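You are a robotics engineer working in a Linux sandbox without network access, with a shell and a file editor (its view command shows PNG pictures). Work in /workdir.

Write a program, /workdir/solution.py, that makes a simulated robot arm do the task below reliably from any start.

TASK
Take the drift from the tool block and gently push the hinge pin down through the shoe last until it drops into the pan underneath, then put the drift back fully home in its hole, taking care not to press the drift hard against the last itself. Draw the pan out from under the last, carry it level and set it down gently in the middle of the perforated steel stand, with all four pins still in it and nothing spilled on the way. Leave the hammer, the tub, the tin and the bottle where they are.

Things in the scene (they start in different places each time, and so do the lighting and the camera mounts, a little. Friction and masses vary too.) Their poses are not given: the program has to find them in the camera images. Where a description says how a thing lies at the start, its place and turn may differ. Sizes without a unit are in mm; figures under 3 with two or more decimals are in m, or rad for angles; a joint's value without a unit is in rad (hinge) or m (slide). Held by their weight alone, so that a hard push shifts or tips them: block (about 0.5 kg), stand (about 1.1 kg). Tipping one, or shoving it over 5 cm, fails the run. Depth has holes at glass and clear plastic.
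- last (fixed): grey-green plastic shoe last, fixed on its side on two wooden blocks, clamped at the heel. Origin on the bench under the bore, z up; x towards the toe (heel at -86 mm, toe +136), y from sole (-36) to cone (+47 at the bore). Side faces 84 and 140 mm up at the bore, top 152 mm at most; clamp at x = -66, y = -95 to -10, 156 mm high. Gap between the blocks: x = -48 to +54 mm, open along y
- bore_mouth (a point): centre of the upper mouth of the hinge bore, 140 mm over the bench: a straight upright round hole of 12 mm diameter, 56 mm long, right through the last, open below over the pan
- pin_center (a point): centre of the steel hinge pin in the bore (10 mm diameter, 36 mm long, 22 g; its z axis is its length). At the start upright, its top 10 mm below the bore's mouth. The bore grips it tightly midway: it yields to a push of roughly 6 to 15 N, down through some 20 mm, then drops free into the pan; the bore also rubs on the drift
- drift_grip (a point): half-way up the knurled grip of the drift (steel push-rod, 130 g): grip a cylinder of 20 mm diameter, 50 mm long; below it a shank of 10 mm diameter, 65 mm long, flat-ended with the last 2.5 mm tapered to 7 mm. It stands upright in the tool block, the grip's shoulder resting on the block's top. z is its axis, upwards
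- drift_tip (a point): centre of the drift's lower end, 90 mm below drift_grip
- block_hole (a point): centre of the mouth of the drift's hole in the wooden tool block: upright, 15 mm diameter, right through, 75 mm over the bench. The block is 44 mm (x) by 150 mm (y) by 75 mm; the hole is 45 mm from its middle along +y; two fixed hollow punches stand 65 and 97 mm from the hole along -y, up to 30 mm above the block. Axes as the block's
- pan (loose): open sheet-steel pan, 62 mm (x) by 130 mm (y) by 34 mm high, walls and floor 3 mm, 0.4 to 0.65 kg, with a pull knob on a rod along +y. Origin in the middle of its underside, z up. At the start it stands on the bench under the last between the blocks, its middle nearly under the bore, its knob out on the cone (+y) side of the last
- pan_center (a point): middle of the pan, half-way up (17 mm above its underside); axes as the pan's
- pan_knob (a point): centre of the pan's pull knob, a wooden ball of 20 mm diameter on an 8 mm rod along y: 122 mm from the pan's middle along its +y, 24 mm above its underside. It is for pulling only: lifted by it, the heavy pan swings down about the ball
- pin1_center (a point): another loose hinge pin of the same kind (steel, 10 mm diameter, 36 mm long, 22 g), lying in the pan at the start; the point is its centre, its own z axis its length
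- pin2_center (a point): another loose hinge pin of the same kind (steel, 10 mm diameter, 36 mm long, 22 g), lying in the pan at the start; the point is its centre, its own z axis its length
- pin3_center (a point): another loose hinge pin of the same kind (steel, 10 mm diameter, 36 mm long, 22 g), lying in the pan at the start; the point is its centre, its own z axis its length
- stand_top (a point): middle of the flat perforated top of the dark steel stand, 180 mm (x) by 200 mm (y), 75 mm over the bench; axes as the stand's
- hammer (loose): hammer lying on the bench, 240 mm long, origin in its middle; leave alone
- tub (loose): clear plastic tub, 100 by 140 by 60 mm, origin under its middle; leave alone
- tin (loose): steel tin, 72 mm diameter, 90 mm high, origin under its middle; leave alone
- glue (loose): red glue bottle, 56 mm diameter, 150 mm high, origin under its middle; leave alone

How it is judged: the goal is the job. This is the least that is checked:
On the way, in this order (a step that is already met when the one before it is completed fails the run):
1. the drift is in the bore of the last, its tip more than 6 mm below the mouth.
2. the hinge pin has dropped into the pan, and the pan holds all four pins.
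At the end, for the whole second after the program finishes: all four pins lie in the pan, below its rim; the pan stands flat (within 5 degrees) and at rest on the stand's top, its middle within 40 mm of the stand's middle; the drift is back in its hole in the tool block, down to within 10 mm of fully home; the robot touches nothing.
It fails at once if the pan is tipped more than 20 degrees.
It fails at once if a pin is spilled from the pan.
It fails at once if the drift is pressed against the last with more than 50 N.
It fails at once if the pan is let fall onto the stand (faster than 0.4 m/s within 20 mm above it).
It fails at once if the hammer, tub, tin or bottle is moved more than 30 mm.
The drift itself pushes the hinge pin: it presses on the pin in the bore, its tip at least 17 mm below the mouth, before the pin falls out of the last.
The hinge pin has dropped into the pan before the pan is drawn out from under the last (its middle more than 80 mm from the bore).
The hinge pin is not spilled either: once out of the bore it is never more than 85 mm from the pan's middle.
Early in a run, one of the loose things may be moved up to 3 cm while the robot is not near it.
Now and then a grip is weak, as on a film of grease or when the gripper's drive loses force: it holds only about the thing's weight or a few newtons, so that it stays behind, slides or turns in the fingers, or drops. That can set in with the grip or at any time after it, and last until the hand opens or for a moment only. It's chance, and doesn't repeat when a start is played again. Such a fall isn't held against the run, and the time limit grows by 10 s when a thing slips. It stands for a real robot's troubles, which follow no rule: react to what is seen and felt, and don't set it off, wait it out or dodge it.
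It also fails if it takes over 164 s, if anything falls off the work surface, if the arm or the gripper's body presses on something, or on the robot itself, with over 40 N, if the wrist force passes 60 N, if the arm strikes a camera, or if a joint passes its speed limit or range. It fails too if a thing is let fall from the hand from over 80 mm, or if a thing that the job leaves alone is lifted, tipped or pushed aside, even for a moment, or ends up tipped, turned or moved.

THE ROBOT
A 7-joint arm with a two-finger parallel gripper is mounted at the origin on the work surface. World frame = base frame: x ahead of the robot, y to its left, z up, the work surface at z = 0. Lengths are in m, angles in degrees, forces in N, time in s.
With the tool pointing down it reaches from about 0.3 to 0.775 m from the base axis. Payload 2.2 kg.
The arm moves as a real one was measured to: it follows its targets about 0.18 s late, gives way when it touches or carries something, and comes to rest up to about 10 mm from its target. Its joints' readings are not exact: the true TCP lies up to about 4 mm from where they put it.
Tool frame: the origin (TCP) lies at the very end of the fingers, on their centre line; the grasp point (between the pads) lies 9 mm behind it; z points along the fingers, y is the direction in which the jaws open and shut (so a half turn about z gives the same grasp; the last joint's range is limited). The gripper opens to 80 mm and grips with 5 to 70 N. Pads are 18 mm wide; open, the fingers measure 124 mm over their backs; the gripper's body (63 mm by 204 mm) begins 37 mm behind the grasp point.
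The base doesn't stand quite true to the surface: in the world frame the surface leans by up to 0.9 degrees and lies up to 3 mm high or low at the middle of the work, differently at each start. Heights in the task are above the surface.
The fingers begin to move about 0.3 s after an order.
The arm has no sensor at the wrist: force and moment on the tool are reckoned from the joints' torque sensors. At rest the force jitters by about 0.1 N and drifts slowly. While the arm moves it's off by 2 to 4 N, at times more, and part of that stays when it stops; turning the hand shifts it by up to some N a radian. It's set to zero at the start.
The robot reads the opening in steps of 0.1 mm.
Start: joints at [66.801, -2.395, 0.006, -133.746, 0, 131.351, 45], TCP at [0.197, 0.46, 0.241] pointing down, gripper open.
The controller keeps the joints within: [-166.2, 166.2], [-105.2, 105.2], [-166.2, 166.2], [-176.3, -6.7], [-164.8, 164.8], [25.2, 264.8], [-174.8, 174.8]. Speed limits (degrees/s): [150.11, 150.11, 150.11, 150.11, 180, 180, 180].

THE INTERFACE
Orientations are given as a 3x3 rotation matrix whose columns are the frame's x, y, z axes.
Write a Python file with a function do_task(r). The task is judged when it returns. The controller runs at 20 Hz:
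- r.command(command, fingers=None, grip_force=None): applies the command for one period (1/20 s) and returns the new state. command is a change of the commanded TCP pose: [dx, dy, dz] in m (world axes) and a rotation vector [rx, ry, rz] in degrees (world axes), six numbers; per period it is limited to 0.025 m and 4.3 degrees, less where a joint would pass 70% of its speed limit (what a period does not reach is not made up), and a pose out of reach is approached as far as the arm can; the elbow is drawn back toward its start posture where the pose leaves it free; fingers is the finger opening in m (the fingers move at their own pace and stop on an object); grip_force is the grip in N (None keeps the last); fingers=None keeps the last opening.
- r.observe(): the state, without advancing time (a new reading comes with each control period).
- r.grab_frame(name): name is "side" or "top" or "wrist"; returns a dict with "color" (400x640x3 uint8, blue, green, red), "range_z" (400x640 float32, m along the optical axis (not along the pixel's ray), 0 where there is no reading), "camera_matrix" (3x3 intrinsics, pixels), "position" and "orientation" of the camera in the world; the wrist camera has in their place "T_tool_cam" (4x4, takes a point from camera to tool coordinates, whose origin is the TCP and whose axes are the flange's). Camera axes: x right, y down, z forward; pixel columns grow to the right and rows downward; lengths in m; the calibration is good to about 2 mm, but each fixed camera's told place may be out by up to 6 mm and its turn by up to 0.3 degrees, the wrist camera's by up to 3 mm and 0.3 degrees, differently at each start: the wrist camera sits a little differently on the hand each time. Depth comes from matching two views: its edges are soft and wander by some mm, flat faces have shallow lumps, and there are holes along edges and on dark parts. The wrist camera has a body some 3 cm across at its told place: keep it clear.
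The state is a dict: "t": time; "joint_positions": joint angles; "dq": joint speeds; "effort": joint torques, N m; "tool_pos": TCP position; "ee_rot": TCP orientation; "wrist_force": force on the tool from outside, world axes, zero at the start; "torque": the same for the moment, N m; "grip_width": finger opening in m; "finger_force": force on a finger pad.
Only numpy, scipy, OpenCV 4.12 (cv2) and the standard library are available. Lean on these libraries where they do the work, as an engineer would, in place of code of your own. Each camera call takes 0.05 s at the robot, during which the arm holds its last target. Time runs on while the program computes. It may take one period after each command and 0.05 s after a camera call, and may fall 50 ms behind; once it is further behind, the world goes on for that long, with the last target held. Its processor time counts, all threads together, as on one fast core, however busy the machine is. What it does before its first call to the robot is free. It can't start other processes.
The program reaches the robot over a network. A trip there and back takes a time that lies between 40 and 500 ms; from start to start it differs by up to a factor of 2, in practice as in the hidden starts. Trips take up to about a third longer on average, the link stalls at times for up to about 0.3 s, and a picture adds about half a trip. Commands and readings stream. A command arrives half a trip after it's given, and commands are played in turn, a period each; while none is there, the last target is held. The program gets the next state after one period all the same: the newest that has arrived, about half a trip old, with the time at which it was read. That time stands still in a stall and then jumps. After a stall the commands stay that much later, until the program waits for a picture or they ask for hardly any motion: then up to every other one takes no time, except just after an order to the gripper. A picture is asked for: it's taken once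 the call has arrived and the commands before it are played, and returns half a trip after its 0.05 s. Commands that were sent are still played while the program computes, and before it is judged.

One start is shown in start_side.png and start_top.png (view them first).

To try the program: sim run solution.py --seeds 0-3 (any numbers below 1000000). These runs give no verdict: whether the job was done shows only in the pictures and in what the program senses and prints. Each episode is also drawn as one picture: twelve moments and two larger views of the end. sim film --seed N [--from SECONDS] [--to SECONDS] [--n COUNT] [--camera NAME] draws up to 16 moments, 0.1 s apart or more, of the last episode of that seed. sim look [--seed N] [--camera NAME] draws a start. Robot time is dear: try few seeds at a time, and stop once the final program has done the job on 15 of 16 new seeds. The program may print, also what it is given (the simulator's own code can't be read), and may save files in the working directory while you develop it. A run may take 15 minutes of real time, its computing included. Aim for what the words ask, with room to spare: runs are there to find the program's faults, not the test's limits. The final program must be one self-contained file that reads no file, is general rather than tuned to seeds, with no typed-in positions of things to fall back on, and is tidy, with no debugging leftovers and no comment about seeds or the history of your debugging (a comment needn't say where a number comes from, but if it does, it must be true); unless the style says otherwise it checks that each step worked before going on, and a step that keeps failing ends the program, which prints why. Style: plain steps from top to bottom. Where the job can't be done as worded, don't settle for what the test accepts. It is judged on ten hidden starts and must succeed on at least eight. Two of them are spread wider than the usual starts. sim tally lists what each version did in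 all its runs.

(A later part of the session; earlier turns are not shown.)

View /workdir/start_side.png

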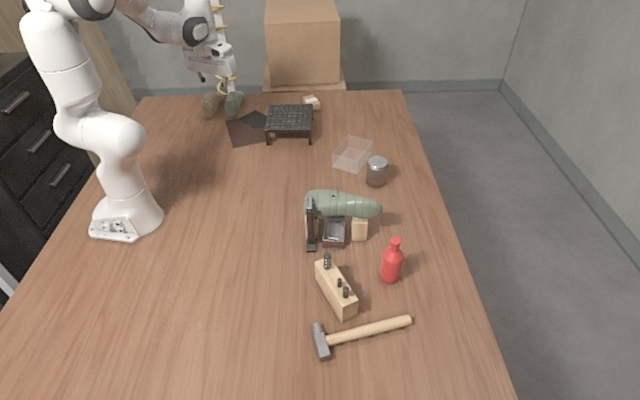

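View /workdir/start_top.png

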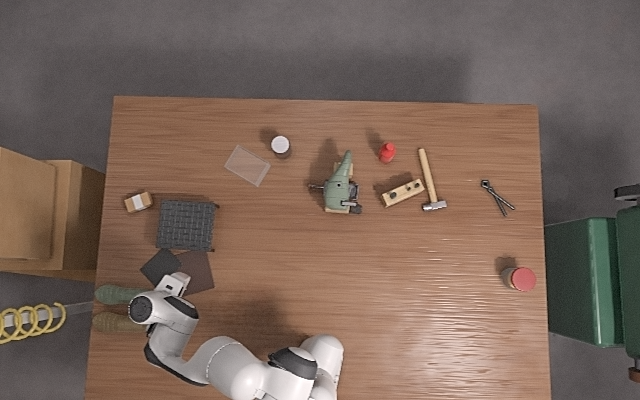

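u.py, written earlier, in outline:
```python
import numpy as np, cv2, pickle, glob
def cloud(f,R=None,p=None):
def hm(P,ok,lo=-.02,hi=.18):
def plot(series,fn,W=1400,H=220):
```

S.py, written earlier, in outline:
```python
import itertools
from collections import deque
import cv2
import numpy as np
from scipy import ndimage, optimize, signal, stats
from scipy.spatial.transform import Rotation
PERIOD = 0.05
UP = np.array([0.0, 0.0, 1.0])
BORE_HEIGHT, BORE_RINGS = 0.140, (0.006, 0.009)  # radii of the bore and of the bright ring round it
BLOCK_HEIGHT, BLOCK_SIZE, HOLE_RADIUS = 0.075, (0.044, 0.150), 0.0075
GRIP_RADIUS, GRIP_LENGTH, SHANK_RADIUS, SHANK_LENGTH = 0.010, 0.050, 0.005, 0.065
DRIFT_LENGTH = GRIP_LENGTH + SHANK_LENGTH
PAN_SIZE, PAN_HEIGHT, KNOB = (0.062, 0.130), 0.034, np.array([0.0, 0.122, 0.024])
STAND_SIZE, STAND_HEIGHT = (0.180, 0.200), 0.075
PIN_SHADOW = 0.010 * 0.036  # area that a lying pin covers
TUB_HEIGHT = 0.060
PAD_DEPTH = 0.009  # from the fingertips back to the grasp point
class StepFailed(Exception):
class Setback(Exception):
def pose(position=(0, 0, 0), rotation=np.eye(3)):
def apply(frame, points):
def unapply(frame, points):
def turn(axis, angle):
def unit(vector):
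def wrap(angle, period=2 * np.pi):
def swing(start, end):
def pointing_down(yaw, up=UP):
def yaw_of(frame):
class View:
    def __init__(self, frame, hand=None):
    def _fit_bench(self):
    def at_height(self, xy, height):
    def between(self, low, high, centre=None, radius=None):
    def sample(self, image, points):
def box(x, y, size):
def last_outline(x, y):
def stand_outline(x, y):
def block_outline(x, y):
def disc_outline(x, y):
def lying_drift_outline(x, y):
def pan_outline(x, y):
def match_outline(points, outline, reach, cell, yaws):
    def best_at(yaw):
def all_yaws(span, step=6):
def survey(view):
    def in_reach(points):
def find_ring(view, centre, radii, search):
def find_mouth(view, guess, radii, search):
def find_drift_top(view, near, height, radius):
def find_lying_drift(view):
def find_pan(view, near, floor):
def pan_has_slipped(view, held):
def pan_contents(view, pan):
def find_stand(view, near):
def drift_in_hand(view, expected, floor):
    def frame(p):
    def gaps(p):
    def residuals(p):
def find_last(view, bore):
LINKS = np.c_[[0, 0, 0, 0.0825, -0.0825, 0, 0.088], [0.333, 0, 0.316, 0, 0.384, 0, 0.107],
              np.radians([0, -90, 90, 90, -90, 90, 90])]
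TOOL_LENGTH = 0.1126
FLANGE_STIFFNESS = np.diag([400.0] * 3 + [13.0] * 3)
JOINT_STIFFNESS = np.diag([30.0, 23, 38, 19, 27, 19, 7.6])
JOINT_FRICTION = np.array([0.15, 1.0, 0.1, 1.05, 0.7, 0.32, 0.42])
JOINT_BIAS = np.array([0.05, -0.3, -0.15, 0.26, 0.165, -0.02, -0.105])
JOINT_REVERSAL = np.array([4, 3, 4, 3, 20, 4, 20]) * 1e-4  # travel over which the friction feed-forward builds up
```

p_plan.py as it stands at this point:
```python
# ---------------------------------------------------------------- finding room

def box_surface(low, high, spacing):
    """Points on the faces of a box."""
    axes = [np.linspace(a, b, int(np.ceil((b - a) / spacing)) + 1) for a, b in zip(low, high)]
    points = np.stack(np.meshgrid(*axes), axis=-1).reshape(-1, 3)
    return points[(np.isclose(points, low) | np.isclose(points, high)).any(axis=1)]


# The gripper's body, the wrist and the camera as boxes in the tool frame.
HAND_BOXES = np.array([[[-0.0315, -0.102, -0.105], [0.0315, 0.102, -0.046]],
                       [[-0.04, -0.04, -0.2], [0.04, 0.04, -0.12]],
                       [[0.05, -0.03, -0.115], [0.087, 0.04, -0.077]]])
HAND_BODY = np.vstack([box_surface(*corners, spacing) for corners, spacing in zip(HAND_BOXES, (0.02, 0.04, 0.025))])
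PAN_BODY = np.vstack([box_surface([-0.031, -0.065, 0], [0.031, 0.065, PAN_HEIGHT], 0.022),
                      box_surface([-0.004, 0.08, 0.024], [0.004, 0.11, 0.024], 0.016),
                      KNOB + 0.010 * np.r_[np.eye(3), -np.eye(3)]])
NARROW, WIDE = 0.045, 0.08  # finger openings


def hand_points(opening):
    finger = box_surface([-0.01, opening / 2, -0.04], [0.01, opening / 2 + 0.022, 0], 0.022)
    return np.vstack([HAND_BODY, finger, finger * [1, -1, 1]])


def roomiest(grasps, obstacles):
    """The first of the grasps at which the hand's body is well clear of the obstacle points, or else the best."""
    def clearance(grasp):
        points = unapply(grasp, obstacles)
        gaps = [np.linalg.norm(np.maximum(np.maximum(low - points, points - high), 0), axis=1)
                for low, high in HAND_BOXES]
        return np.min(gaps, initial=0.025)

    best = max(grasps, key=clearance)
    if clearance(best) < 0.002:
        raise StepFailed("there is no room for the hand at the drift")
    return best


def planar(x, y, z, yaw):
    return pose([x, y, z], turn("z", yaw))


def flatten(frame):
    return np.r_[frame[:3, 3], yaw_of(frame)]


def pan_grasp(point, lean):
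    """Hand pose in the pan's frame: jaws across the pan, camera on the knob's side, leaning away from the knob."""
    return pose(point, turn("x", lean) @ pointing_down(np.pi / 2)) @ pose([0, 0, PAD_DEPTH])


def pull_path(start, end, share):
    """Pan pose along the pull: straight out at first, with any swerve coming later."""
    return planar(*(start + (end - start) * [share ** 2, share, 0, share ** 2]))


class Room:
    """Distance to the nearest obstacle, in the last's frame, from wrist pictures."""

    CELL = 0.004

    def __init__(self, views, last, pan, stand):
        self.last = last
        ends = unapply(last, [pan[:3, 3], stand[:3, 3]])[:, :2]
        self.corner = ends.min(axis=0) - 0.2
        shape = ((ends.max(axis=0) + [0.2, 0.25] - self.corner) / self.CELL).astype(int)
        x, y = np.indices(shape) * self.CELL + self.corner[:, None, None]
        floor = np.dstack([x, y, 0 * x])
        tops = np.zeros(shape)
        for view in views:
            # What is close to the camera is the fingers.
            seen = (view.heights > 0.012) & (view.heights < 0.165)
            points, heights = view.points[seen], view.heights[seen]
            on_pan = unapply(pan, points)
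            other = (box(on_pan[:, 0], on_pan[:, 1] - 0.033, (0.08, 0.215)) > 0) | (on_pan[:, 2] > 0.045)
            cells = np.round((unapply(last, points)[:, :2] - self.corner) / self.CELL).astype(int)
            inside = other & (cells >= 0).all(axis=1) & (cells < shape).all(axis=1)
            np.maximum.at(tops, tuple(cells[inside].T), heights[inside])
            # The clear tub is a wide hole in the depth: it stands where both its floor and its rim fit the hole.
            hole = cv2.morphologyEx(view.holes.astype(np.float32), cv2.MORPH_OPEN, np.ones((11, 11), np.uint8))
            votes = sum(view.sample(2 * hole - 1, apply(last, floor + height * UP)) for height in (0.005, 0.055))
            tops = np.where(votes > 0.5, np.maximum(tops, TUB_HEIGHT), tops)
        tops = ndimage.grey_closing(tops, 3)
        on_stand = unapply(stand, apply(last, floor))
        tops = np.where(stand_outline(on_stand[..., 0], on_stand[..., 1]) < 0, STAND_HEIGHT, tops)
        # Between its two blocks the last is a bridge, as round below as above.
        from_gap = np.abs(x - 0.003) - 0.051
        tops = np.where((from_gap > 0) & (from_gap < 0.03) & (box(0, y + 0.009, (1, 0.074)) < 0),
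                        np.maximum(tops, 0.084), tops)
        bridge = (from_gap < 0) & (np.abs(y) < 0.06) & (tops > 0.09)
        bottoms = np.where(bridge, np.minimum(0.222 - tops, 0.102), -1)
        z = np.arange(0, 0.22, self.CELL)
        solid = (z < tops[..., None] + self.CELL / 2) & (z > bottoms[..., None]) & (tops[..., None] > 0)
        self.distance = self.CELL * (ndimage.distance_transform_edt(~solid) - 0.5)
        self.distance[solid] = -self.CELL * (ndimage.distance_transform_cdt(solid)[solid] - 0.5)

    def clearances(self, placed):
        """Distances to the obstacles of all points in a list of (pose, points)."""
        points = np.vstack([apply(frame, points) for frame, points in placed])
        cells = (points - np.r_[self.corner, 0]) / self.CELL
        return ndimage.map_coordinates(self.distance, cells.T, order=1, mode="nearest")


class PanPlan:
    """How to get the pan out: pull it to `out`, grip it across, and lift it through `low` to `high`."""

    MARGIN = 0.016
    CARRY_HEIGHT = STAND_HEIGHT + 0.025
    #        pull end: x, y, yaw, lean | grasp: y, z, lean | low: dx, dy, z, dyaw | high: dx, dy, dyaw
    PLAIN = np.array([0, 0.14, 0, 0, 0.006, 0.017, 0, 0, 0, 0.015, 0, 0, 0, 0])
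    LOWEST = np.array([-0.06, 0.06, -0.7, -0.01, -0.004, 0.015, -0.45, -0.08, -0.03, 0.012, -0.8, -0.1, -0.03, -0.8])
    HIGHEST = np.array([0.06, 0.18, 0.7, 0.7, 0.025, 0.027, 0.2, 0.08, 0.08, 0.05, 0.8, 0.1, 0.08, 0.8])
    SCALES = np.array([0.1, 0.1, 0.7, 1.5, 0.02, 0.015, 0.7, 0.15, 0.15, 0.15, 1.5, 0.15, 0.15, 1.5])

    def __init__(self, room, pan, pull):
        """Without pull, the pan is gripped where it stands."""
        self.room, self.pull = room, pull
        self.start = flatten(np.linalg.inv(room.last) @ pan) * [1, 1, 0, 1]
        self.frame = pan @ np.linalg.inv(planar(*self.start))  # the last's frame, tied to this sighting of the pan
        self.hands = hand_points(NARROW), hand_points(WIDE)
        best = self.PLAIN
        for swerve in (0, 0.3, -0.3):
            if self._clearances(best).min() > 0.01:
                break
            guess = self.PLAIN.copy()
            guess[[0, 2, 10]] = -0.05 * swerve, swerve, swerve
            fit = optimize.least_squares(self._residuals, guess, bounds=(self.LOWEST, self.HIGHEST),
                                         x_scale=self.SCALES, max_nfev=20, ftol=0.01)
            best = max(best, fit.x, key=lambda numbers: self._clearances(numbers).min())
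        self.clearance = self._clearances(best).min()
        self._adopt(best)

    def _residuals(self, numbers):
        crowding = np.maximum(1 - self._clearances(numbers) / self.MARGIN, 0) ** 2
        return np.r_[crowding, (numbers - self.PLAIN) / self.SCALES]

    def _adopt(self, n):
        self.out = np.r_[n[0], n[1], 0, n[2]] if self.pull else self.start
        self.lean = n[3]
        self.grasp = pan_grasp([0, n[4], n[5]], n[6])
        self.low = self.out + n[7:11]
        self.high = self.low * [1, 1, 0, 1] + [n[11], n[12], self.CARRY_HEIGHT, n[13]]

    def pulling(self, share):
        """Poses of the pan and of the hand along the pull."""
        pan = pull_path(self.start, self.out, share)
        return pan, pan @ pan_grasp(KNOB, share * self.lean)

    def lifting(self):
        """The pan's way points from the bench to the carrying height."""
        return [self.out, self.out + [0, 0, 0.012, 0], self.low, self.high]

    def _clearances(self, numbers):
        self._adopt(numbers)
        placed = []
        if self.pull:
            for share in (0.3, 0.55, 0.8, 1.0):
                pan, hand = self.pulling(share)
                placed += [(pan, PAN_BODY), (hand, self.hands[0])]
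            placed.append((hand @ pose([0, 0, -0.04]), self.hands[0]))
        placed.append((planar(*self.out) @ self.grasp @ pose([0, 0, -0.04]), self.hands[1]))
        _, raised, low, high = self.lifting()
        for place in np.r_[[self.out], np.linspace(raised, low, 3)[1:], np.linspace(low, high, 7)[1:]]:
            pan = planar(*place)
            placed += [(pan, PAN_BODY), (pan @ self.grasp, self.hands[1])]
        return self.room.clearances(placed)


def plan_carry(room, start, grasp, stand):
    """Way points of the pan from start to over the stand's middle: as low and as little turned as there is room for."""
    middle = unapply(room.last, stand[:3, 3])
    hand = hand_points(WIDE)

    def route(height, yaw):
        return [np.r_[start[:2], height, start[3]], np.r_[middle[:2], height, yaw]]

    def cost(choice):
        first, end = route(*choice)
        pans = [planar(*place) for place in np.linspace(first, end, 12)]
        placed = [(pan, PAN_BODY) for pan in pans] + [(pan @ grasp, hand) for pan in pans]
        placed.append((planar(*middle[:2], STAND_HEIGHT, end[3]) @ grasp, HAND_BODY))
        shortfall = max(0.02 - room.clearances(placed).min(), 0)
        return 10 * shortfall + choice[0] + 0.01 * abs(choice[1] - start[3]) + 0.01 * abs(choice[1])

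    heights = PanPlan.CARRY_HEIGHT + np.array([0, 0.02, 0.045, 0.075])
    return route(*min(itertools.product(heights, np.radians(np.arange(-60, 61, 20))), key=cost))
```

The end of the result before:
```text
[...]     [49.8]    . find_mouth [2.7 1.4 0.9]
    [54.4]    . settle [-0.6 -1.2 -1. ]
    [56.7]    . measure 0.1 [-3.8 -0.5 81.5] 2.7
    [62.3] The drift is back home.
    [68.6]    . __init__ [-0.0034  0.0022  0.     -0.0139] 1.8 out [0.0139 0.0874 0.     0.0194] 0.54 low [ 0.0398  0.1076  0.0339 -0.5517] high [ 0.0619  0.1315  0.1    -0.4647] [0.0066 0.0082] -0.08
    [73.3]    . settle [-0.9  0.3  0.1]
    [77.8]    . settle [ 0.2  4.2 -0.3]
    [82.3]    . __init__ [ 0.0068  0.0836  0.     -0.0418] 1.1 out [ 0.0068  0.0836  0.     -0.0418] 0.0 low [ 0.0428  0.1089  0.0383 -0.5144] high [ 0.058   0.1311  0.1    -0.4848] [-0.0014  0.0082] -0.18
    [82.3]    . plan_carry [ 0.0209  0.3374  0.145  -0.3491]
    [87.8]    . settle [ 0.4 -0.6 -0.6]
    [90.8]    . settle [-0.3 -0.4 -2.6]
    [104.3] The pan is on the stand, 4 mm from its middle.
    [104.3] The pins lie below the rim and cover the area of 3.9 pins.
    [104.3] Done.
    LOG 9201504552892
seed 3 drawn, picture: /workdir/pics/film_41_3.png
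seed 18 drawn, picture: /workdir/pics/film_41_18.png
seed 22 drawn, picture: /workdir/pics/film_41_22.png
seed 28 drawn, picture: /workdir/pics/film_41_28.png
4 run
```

```bash
cd /workdir; for s in 28 18 22 3; do cp d/s$s.pkl d/a$s.pkl; done; cat > t6.py <<'E'
from u import *
import S,sys,time
def scene(fn):
    d=pickle.load(open(fn,'rb'));lxy,b,sxy=S.survey(S.View(d['fr'][0]))
    F=[f for f in d['fr'][1:] if 's' in f];mk=lambda f:S.View(f,S.pose(f['s']['tool_pos'],f['s']['ee_rot']))
    lv=mk(F[0]);m=S.find_mouth(lv,lv.at_height(lxy,.14),S.BORE_RINGS,.035);last=S.find_last(lv,m)
    k=[i for i,f in enumerate(F) if f['s']['tool_pos'][1]>.15 and f['s']['tool_pos'][2]>.25][0]
    sv,pv=mk(F[k]),mk(F[k+1]);stand=S.find_stand(sv,sxy);pan=S.find_pan(pv,last[:3,3],0)
    return S.Room([sv,pv,lv],last,pan,stand),pan,stand,pv
def draw(room,plan):
    D=room.distance;tops=((D<0)*np.arange(D.shape[2])).max(2)*room.CELL
    im=cv2.resize(cv2.applyColorMap((tops/.16*255).clip(0,255).astype('u1'),cv2.COLORMAP_TURBO),None,fx=6,fy=6,interpolation=0)
    def dots(P,c):
        for p in P: cv2.circle(im,tuple((((p[:2]-room.corner)/room.CELL+.5)*6).astype(int)[::-1]),1,c,-1)
    dots(S.apply(S.planar(*plan.start),S.PAN_BODY),(150,150,150));dots(S.apply(S.planar(*plan.out),S.PAN_BODY),(255,255,255));dots(S.apply(S.planar(*plan.high),S.PAN_BODY),(255,0,255))
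    H=S.hand_points(.08);H=H[H[:,2]>-.05];dots(S.apply(S.planar(*plan.out)@plan.grasp,H),(0,0,0))
    o=np.zeros((680,800,3),'u1');im=im[:680,:800];o[:im.shape[0],:im.shape[1]]=im;return o
if __name__=='__main__':
    o=[]
    for fn in sys.argv[1:]:
        room,pan,stand,pv=scene('d/%s.pkl'%fn);t=time.time();plan=S.PanPlan(room,pan,True)
        print(fn,round(time.time()-t,1),round(plan.clearance*1e3,1),plan.out,plan.lean,plan.grasp[1:3,3],plan.grasp[1,2],plan.low,plan.high,np.degrees(S.yaw_of(room.last)))
        o.append(np.vstack([draw(room,plan),cv2.resize(pv.color,(800,500))]))
    cv2.imwrite('a.png',np.hstack(o))
E
python3 t6.py a28 a18 a3
```

View /workdir/a.png

```text
a28 2.0 0.5 [0.0035 0.0731 0.     0.2519] 0.5887435530293931 [0.0225 0.0154] -0.27075957143247936 [-0.0564  0.1154  0.0421  1.0519] [-0.0493  0.1283  0.1     1.1746] -5.996141635323038
a18 1.4 -1.2 [-0.0548  0.1165  0.      0.7   ] -0.00999974929852109 [0.0097 0.0123] -0.23610834506048498 [-0.0553  0.1306  0.031   0.7347] [-0.0553  0.1323  0.1     0.7382] -14.001959300019857
a3 1.1 1.8 [0.0139 0.0874 0.     0.0194] 0.5380938194842709 [0.0066 0.0082] -0.07780551185425429 [ 0.0398  0.1076  0.0339 -0.5517] [ 0.0619  0.1315  0.1    -0.4647] 0.000995242695580216
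```

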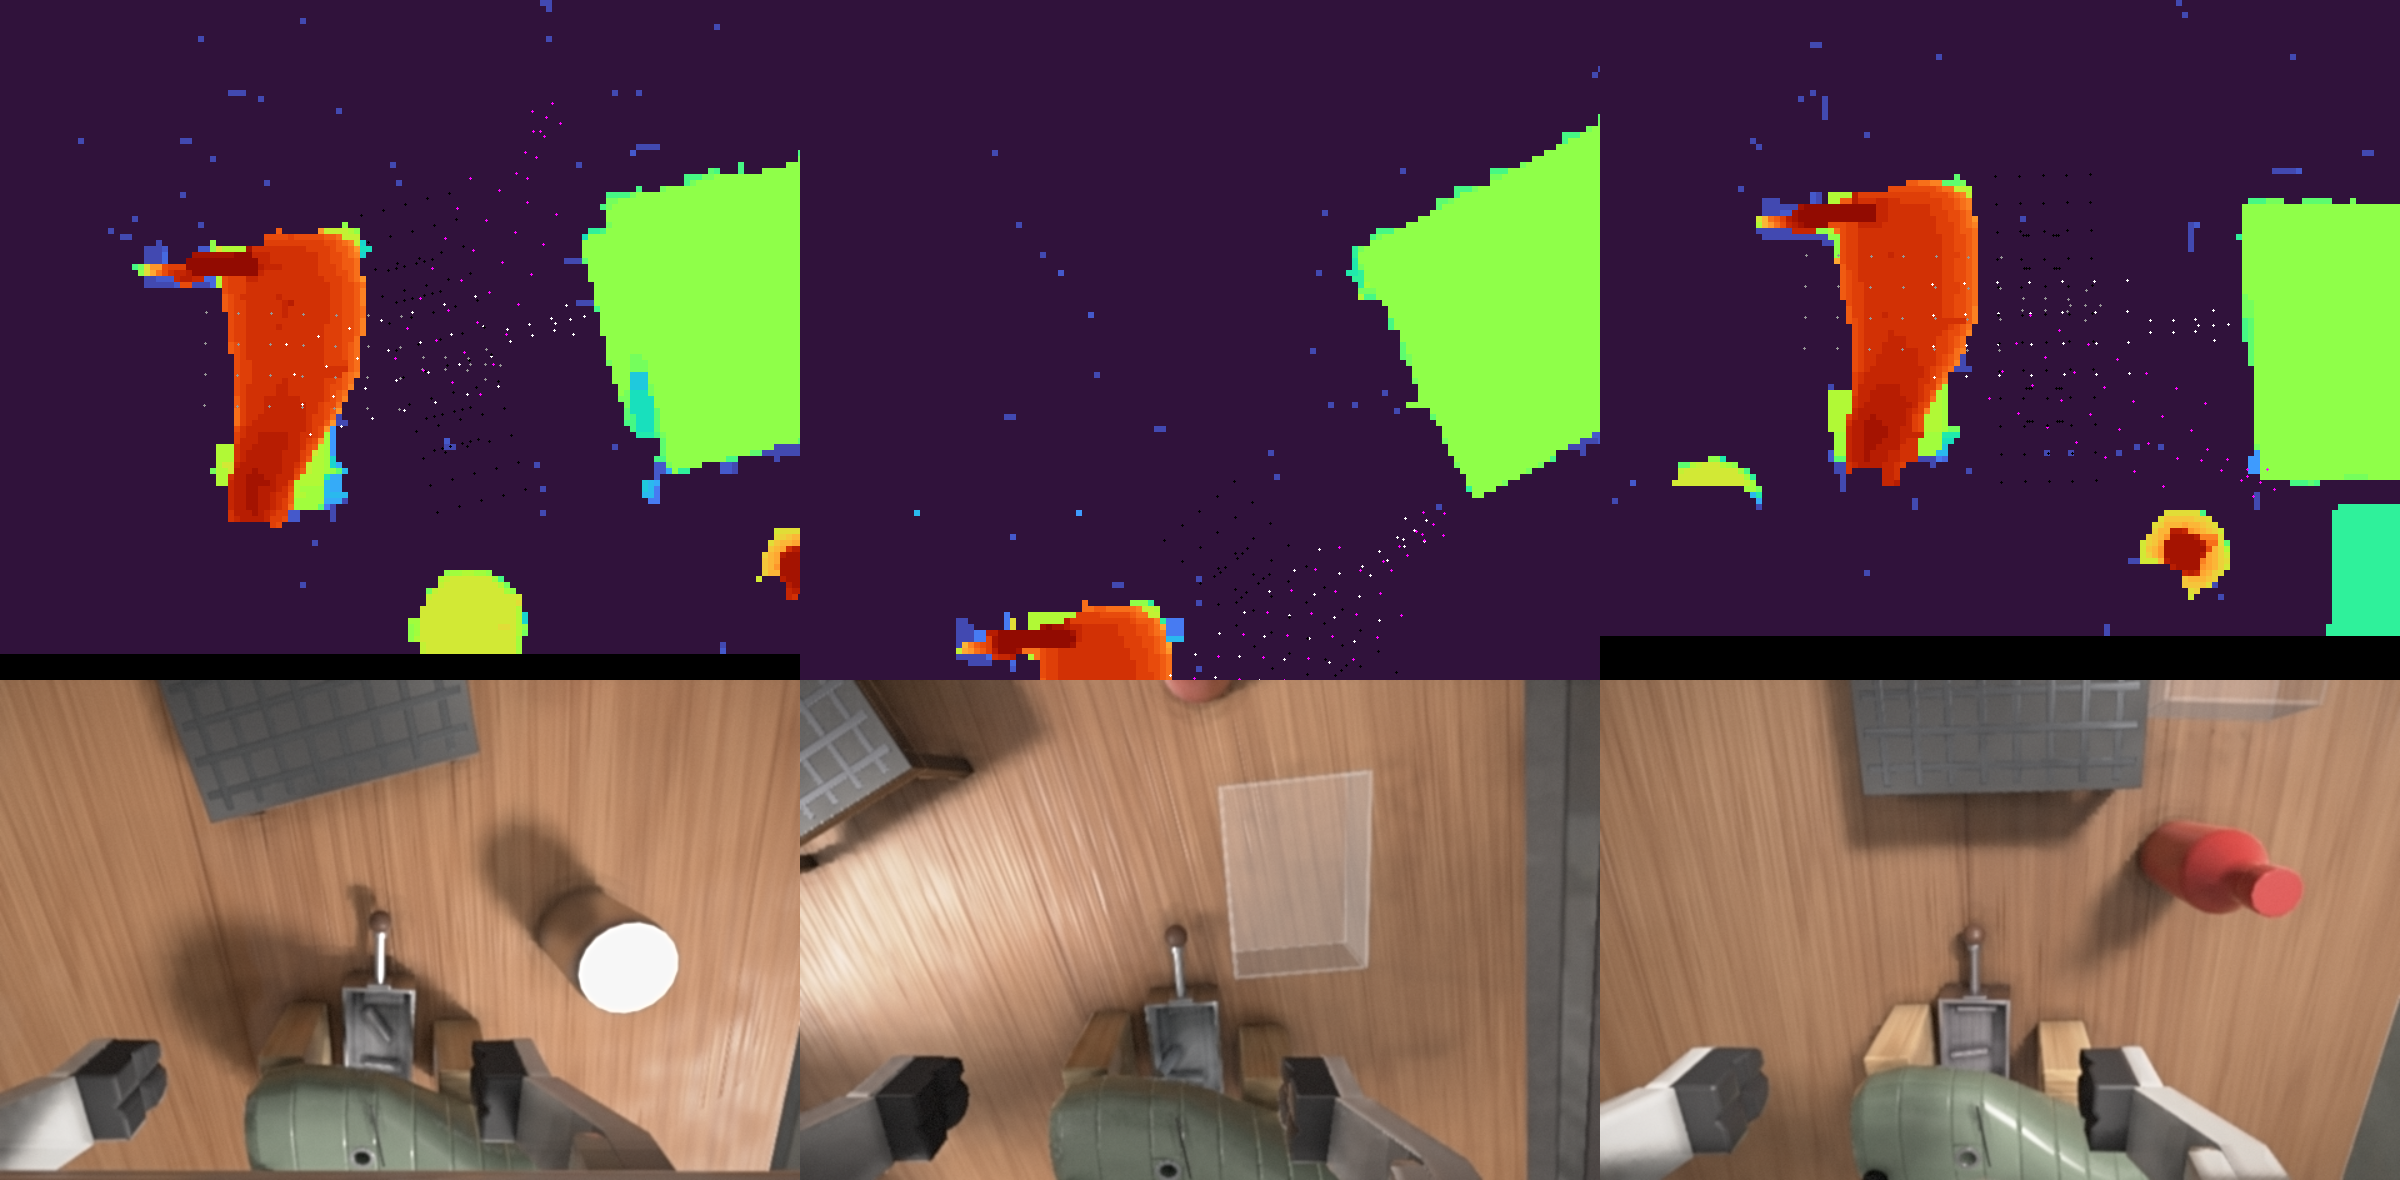

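```bash
cd /workdir; cat > t7.py <<'E'
from u import *
import S
d=pickle.load(open(sorted(glob.glob('d/e2*'))[-1],'rb'))
V=[S.View(f,S.pose(f['s']['tool_pos'],f['s']['ee_rot'])) for f in d['fr']]
P=np.vstack([S.unapply(v.hand,v.points) for v in V[:6]]);P=P[(P[:,2]<.004)]
for z in np.arange(0,-.05,-.005):
    Q=P[(P[:,2]<z)&(P[:,2]>z-.005)&(P[:,1]>0)]
    if len(Q)>20:print(round(z*1e3),np.percentile(Q[:,1],[1,99.5])*1e3,np.percentile(Q[:,0],[1,99])*1e3)
st=S.find_stand(V[0],np.array([.6,.25]))
im=np.zeros((400,1600,3),'u1')
for v in V[1:6]:
    P=S.unapply(st,v.points);P=P[(abs(P[:,0])<.12)&(abs(P[:,1])<.12)&(P[:,2]<.01)&(P[:,2]>-.09)]
    for k in(0,1): im[(40-P[:,2]*3000).astype(int),(400+800*k+P[:,k]*3000).astype(int)]=255
cv2.imwrite('a.png',im)
E
python3 t7.py; sim film --seed 28 --from 60 --to 72 --n 4 --camera wrist
```

View /workdir/a.png

View /workdir/pics/film_41_3.png

```text
0 [40.9722 54.388 ] [-6.339   9.4562]
-5 [40.5193 53.7088] [-3.9741 10.7738]
-10 [40.7657 53.9508] [-1.1379 11.0209]
-15 [40.6826 53.8465] [-6.5271 10.8786]
-20 [48.3193 57.3623] [-6.3486 11.3301]
-25 [51.3499 60.2651] [-6.3153 11.764 ]
-30 [54.1558 63.963 ] [-1.5208 12.4863]
-35 [52.0632 65.2254] [ 8.4316 12.8088]
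-40 [51.8288 65.2559] [10.0989 12.9996]
picture: /workdir/pics/part_0_28.png
```

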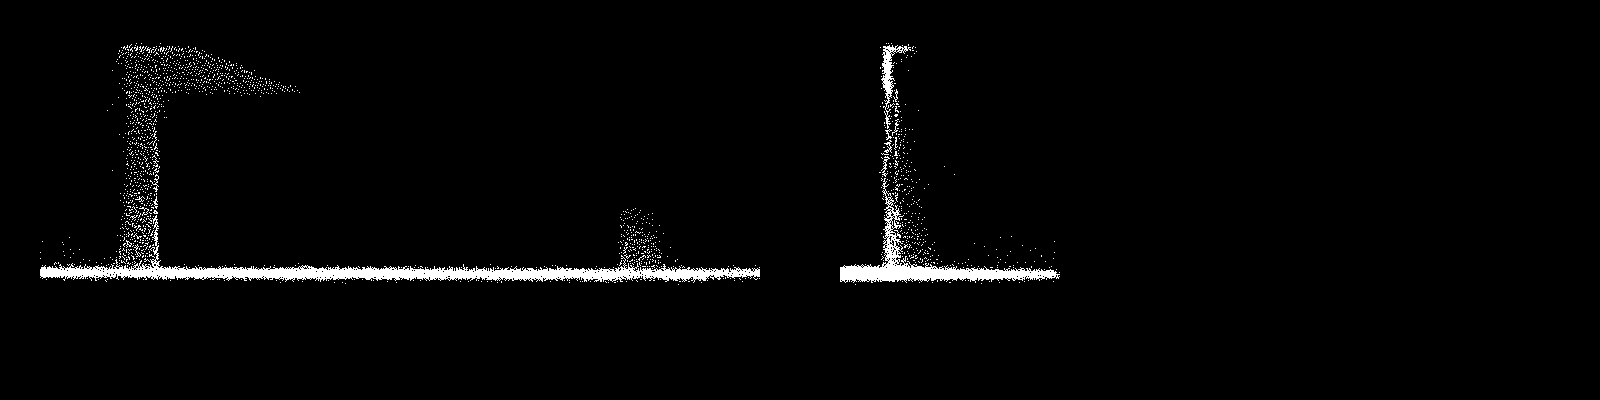

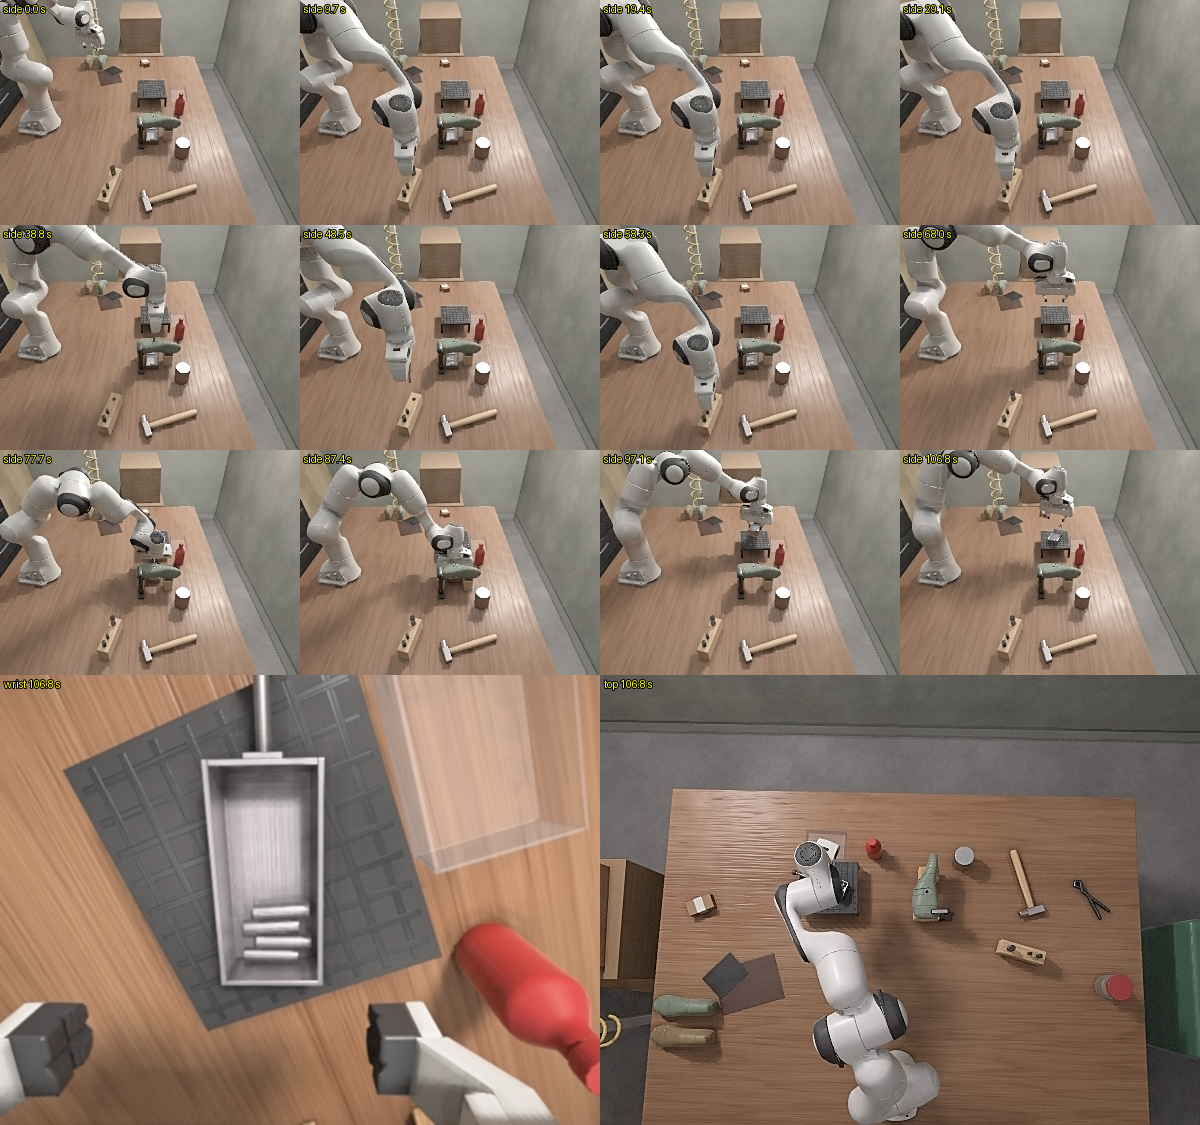

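```bash
cd /workdir; python3 - <<'E'
p=open('p_plan.py').read()
i=p.index("def hand_points");j=p.index("def roomiest")
p=p[:i]+'''def hand_points(opening):
    """Points on the hand with its tapering fingers at this opening."""
    back = [(0, 0), (0.014, 0), (0.014, -0.018), (0.025, -0.034)]
    fingers = [[x, side * (opening / 2 + y), z] for x in (-0.011, 0.011) for side in (-1, 1) for y, z in back]
    return np.vstack([HAND_BODY, fingers])


'''+p[j:]
p=p.replace("NARROW, WIDE = 0.045, 0.08","NARROW, WIDE = 0.038, 0.08")
i=p.index("def pan_grasp")
p=p[:i]+'''def pan_grasp(point, lean=0.0, roll=0.0):
    """Hand pose in the pan's frame: jaws across the pan, camera on the knob's side, leaning away from the knob."""
    return pose(point, turn("xy", [lean, roll]) @ pointing_down(np.pi / 2)) @ pose([0, 0, PAD_DEPTH])


class Room:
    """Distance to the nearest obstacle, in the last's frame, from wrist pictures."""

    CELL = 0.004

    def __init__(self, views, last, pan, stand):
        self.last = last
        ends = unapply(last, [pan[:3, 3], stand[:3, 3]])[:, :2]
        self.corner = ends.min(axis=0) - [0.2, 0.1]
        shape = ((ends.max(axis=0) + 0.2 - self.corner) / self.CELL).astype(int)
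        x, y = np.indices(shape) * self.CELL + self.corner[:, None, None]
        floor = apply(last, np.dstack([x, y, 0 * x]))
        tops = np.max([self._height_map(view, floor, pan) for view in views], axis=0)
        on_stand = unapply(stand, floor)
        from_stand = stand_outline(on_stand[..., 0], on_stand[..., 1])
        # The things that must not be touched get some extra room.
        loose = (from_stand > 0.012) & (box(x - 0.02, y + 0.02, (0.24, 0.17)) > 0)
        tops = np.maximum(tops * (from_stand > 0.012), ndimage.grey_dilation((tops + 0.002 * (tops > 0)) * loose, 3))
        # The stand is a plate with an apron, on four corner legs.
        tops[from_stand < 0] = STAND_HEIGHT
        legs = (np.abs(on_stand[..., :2]) > np.array(STAND_SIZE) / 2 - 0.016).all(axis=2)
        bottoms = np.where((from_stand < 0) & ~legs, STAND_HEIGHT - 0.018, -1)
        # Between its two blocks the last is a bridge, as round below as above.
        from_gap = np.abs(x - 0.003) - 0.051
        blocks = (from_gap > 0) & (from_gap < 0.03) & (np.abs(y + 0.009) < 0.037)
        tops[blocks] = np.maximum(tops[blocks], 0.084)
        bridge = (from_gap < 0) & (np.abs(y) < 0.06)
        tops[bridge & (tops < 0.1)] = 0
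        bottoms[bridge] = np.minimum(0.222 - tops[bridge], 0.102)
        z = np.arange(0, 0.22, self.CELL)
        solid = (z < tops[..., None]) & (z > bottoms[..., None])
        self.distance = self.CELL * (ndimage.distance_transform_edt(~solid) - 0.5)
        self.distance[solid] = -self.CELL * (ndimage.distance_transform_cdt(solid)[solid] - 0.5)

    def _height_map(self, view, floor, pan):
        """Height of everything but the pan and the fingers over each cell."""
        seen = (view.heights > 0.012) & (view.heights < 0.165)
        points, heights = view.points[seen], view.heights[seen]
        on_pan = unapply(pan, points)
        other = (box(on_pan[:, 0], on_pan[:, 1] - 0.033, (0.08, 0.215)) > 0) | (on_pan[:, 2] > 0.045)
        cells = np.round((unapply(self.last, points)[:, :2] - self.corner) / self.CELL).astype(int)
        kept = other & (cells >= 0).all(axis=1) & (cells < floor.shape[:2]).all(axis=1)
        tops, counts = np.zeros((2, *floor.shape[:2]))
        np.maximum.at(tops, tuple(cells[kept].T), heights[kept])
        np.add.at(counts, tuple(cells[kept].T), 1)
        tops[(counts < 4) | (ndimage.uniform_filter(counts, 3) < 3)] = 0  # stray depth readings
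        # The clear tub is a wide hole in the depth: it stands where both its floor and its rim fit the hole.
        hole = cv2.morphologyEx(view.holes.astype(np.float32), cv2.MORPH_OPEN, np.ones((11, 11), np.uint8))
        votes = sum(view.sample(2 * hole - 1, floor + height * view.up) for height in (0.015, 0.058))
        return ndimage.grey_closing(np.maximum(tops, TUB_HEIGHT * (votes > 0.5)), 3)

    def clearances(self, placed):
        """Distances to the obstacles of all points in a list of (pose, points)."""
        points = np.vstack([apply(frame, points) for frame, points in placed])
        cells = (points - np.r_[self.corner, 0]) / self.CELL
        return ndimage.map_coordinates(self.distance, cells.T, order=1, mode="nearest")


class PanPlan:
    """How to get the pan out: pull it to `out`, grip it across, and lift it through `low` to `high`.

    Places are (x, y, z, yaw) in the last's frame. The plain way is straight out and straight up; it is
    bent only as far as the obstacles demand.
    """

    MARGIN = 0.015
    CARRY_HEIGHT = STAND_HEIGHT + 0.025
    # Each free number: its plain value, its limits, and the change that counts as large.
    PLAIN, LOWEST, HIGHEST, LARGE = np.array([
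        (0, -0.08, 0.08, 0.15), (0.14, 0.06, 0.22, 0.2), (0, -0.9, 0.9, 1.5),          # out: x, y, yaw
        (0, -0.1, 0.1, 0.2), (0, -0.6, 0.6, 1.5),                                      # bow of the pull: x, yaw
        (0, -0.05, 0.8, 2.0), (0, -0.3, 0.3, 0.6),                                     # hand on the knob: lean, roll
        (0.006, -0.004, 0.025, 0.03), (0.017, 0.015, 0.027, 0.02), (0, -0.45, 0.2, 1.0),  # hand on the pan: y, z, lean
        (0, -0.08, 0.08, 0.25), (0, -0.03, 0.08, 0.25), (0.015, 0.012, 0.05, 0.2), (0, -0.6, 0.6, 2.0),  # out to low
        (0, -0.1, 0.1, 0.25), (0, -0.03, 0.08, 0.25), (0, -0.5, 0.5, 2.0),             # low to high: x, y, yaw
    ]).T

    def __init__(self, room, pan, pull_plan=None):
        """Given the plan by which it was pulled, the pan is gripped where it now stands."""
        self.room, self.pull = room, pull_plan is None
        self.start = flatten(np.linalg.inv(room.last) @ pan) * [1, 1, 0, 1]
        self.frame = pan @ np.linalg.inv(planar(*self.start))  # the last's frame, tied to this sighting of the pan
        self.hands = hand_points(NARROW), hand_points(WIDE)
        guesses = [] if self.pull else [pull_plan.numbers]
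        for swerve in (0, 0.4, -0.4):
            guesses.append(self.PLAIN.copy())
            guesses[-1][[0, 2, 13]] = -0.08 * swerve, swerve, swerve
        best = self.PLAIN
        for guess, enough in zip(guesses, (0.011, 0.008, 0.006, 0.004)):
            if self._clearances(best).min() > enough:
                break
            fit = optimize.least_squares(self._residuals, guess, bounds=(self.LOWEST, self.HIGHEST),
                                         x_scale=self.LARGE, max_nfev=30, ftol=0.005)
            best = max(best, fit.x, key=lambda numbers: self._clearances(numbers).min())
        self.clearance = self._clearances(best).min()

    def _adopt(self, numbers):
        self.numbers = numbers
        out, bow, (self.lean, self.roll), (along, height, lean), low, high = np.split(numbers, [3, 5, 7, 10, 14])
        self.out = np.insert(out, 2, 0) if self.pull else self.start
        self.bow = np.r_[bow[0], 0, 0, bow[1]]
        self.grasp = pan_grasp([0, along, height], lean)
        self.low = self.out + low
        self.high = self.low * [1, 1, 0, 1] + np.insert(high, 2, self.CARRY_HEIGHT)

    def pulling(self, share):
        """Poses of the pan and of the hand along the pull: straight out at first, any swerve coming later."""
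        progress = [share ** 2, share, 0, share ** 2]
        pan = planar(*(self.start + (self.out - self.start) * progress + self.bow * share * (1 - share)))
        return pan, pan @ pan_grasp(KNOB, share * self.lean, self.roll) @ pose([0, 0, -0.002])

    def lifting(self):
        """The pan's way points from just off the bench to the carrying height."""
        return [self.out + [0, 0, 0.012, 0], self.low, self.high]

    def _clearances(self, numbers):
        self._adopt(numbers)
        placed = []
        if self.pull:
            placed.append((self.pulling(0)[1], self.hands[0]))
            for share in (0.25, 0.45, 0.65, 0.83, 1.0):
                pan, hand = self.pulling(share)
                placed += [(pan, PAN_BODY), (hand, self.hands[0])]
            placed.append((hand @ pose([0, 0, -0.04]), self.hands[0]))
        placed += [(planar(*self.out) @ self.grasp @ pose([0, 0, -back]), self.hands[1]) for back in (0, 0.04)]
        raised, low, high = self.lifting()
        for place in np.r_[np.linspace(raised, low, 4), np.linspace(low, high, 7)[1:]]:
            pan = planar(*place)
            placed += [(pan, PAN_BODY), (pan @ self.grasp, self.hands[1])]
        return self.room.clearances(placed)

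    def _residuals(self, numbers):
        crowding = np.maximum(1 - self._clearances(numbers) / self.MARGIN, 0) ** 3
        return np.r_[3 * crowding, (numbers - self.PLAIN) / self.LARGE]


def plan_carry(room, start, grasp, stand):
    """Way points of the pan from start to over the stand's middle: as low and as little turned as there is room for."""
    middle = unapply(room.last, stand[:3, 3])
    hand = hand_points(WIDE)
    wanted = min(room.clearances([(planar(*start), PAN_BODY), (planar(*start) @ grasp, hand)]).min(), 0.018)

    def route(height, yaw):
        return [np.r_[start[:2], height, start[3]], np.r_[middle[:2], height, yaw]]

    def cost(choice):
        height, yaw = choice
        pans = [planar(*place) for place in np.linspace(*route(height, yaw), 14)]
        on_way = room.clearances([(pan, PAN_BODY) for pan in pans] + [(pan @ grasp, hand) for pan in pans]).min()
        at_end = room.clearances([(planar(*middle[:2], STAND_HEIGHT, yaw) @ grasp, HAND_BODY)]).min()
        shortfall = max(wanted - on_way, 0) + max(0.02 - at_end, 0)
        return 10 * shortfall + height + 0.01 * abs(yaw - start[3]) + 0.005 * abs(yaw)

    heights = PanPlan.CARRY_HEIGHT + np.array([0, 0.02, 0.045, 0.075])
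    return route(*min(itertools.product(heights, np.radians(np.arange(-60, 61, 20))), key=cost))


'''
p=p.replace('''def planar(x, y, z, yaw):
    return pose([x, y, z], turn("z", yaw))''','''def planar(x, y, z, yaw):
    c, s = np.cos(yaw), np.sin(yaw)
    return np.array([[c, -s, 0, x], [s, c, 0, y], [0, 0, 1, z], [0, 0, 0, 1]])''')
p=p.replace('''turn("xy", [lean, roll]) @ pointing_down(np.pi / 2))''','''turn("xy", [lean, roll]) @ ACROSS)''').replace("NARROW, WIDE =","ACROSS = pointing_down(np.pi / 2)\nNARROW, WIDE =")
open('p_plan.py','w').write(p)
E
sed -i 's/S.PanPlan(room,pan,True)/S.PanPlan(room,pan)/; s/plan.out,plan.lean,/plan.out,plan.bow,plan.lean,plan.roll,/; s/im=im\[:680,:800\]/im=im[-680:,:800]/' t6.py; cat p_head.py p_see.py p_arm.py p_plan.py p_main.py > S.py; python3 t6.py a22 ok2;python3 t6.py a28 a18 a3
```

View /workdir/a.png

```text
a22 0.0 11.7 [0.   0.14 0.   0.  ] [0. 0. 0. 0.] 0.0 0.0 [0.006 0.008] -2.719262146893782e-32 [0.    0.14  0.015 0.   ] [0.   0.14 0.1  0.  ] -0.00013462086107109383
ok2 0.0 15.0 [0.   0.14 0.   0.  ] [0. 0. 0. 0.] 0.0 0.0 [0.006 0.008] -2.719262146893782e-32 [0.    0.14  0.015 0.   ] [0.   0.14 0.1  0.  ] 0.0009780858358471646
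a28 1.4 -6.3 [-0.0016  0.1298  0.     -0.3364] [-0.0084  0.      0.      0.4429] -0.049999983009168705 -0.08020348720456114 [0.0039 0.0087] 0.12150286321294892 [-0.0165  0.1323  0.012   0.1258] [ 0.0352  0.1166  0.1    -0.3741] -5.996141635323038
a18 1.7 -0.5 [-0.0572  0.14    0.      0.6797] [-0.0166  0.      0.      0.2723] 0.28376635143528584 -0.29999999999999993 [0.0091 0.0176] -0.3165668949838591 [-0.0572  0.1399  0.015   0.6797] [-0.0572  0.1399  0.1     0.6797] -14.001959300019857
a3 2.4 2.9 [-0.0024  0.0875  0.     -0.0533] [0.0002 0.     0.     0.0009] 0.4292985411330664 0.008558991940344814 [0.0065 0.0156] -0.02062636670067761 [0.0095 0.0986 0.012  0.1976] [0.1029 0.1131 0.1    0.1556] 0.000995242695580216
```

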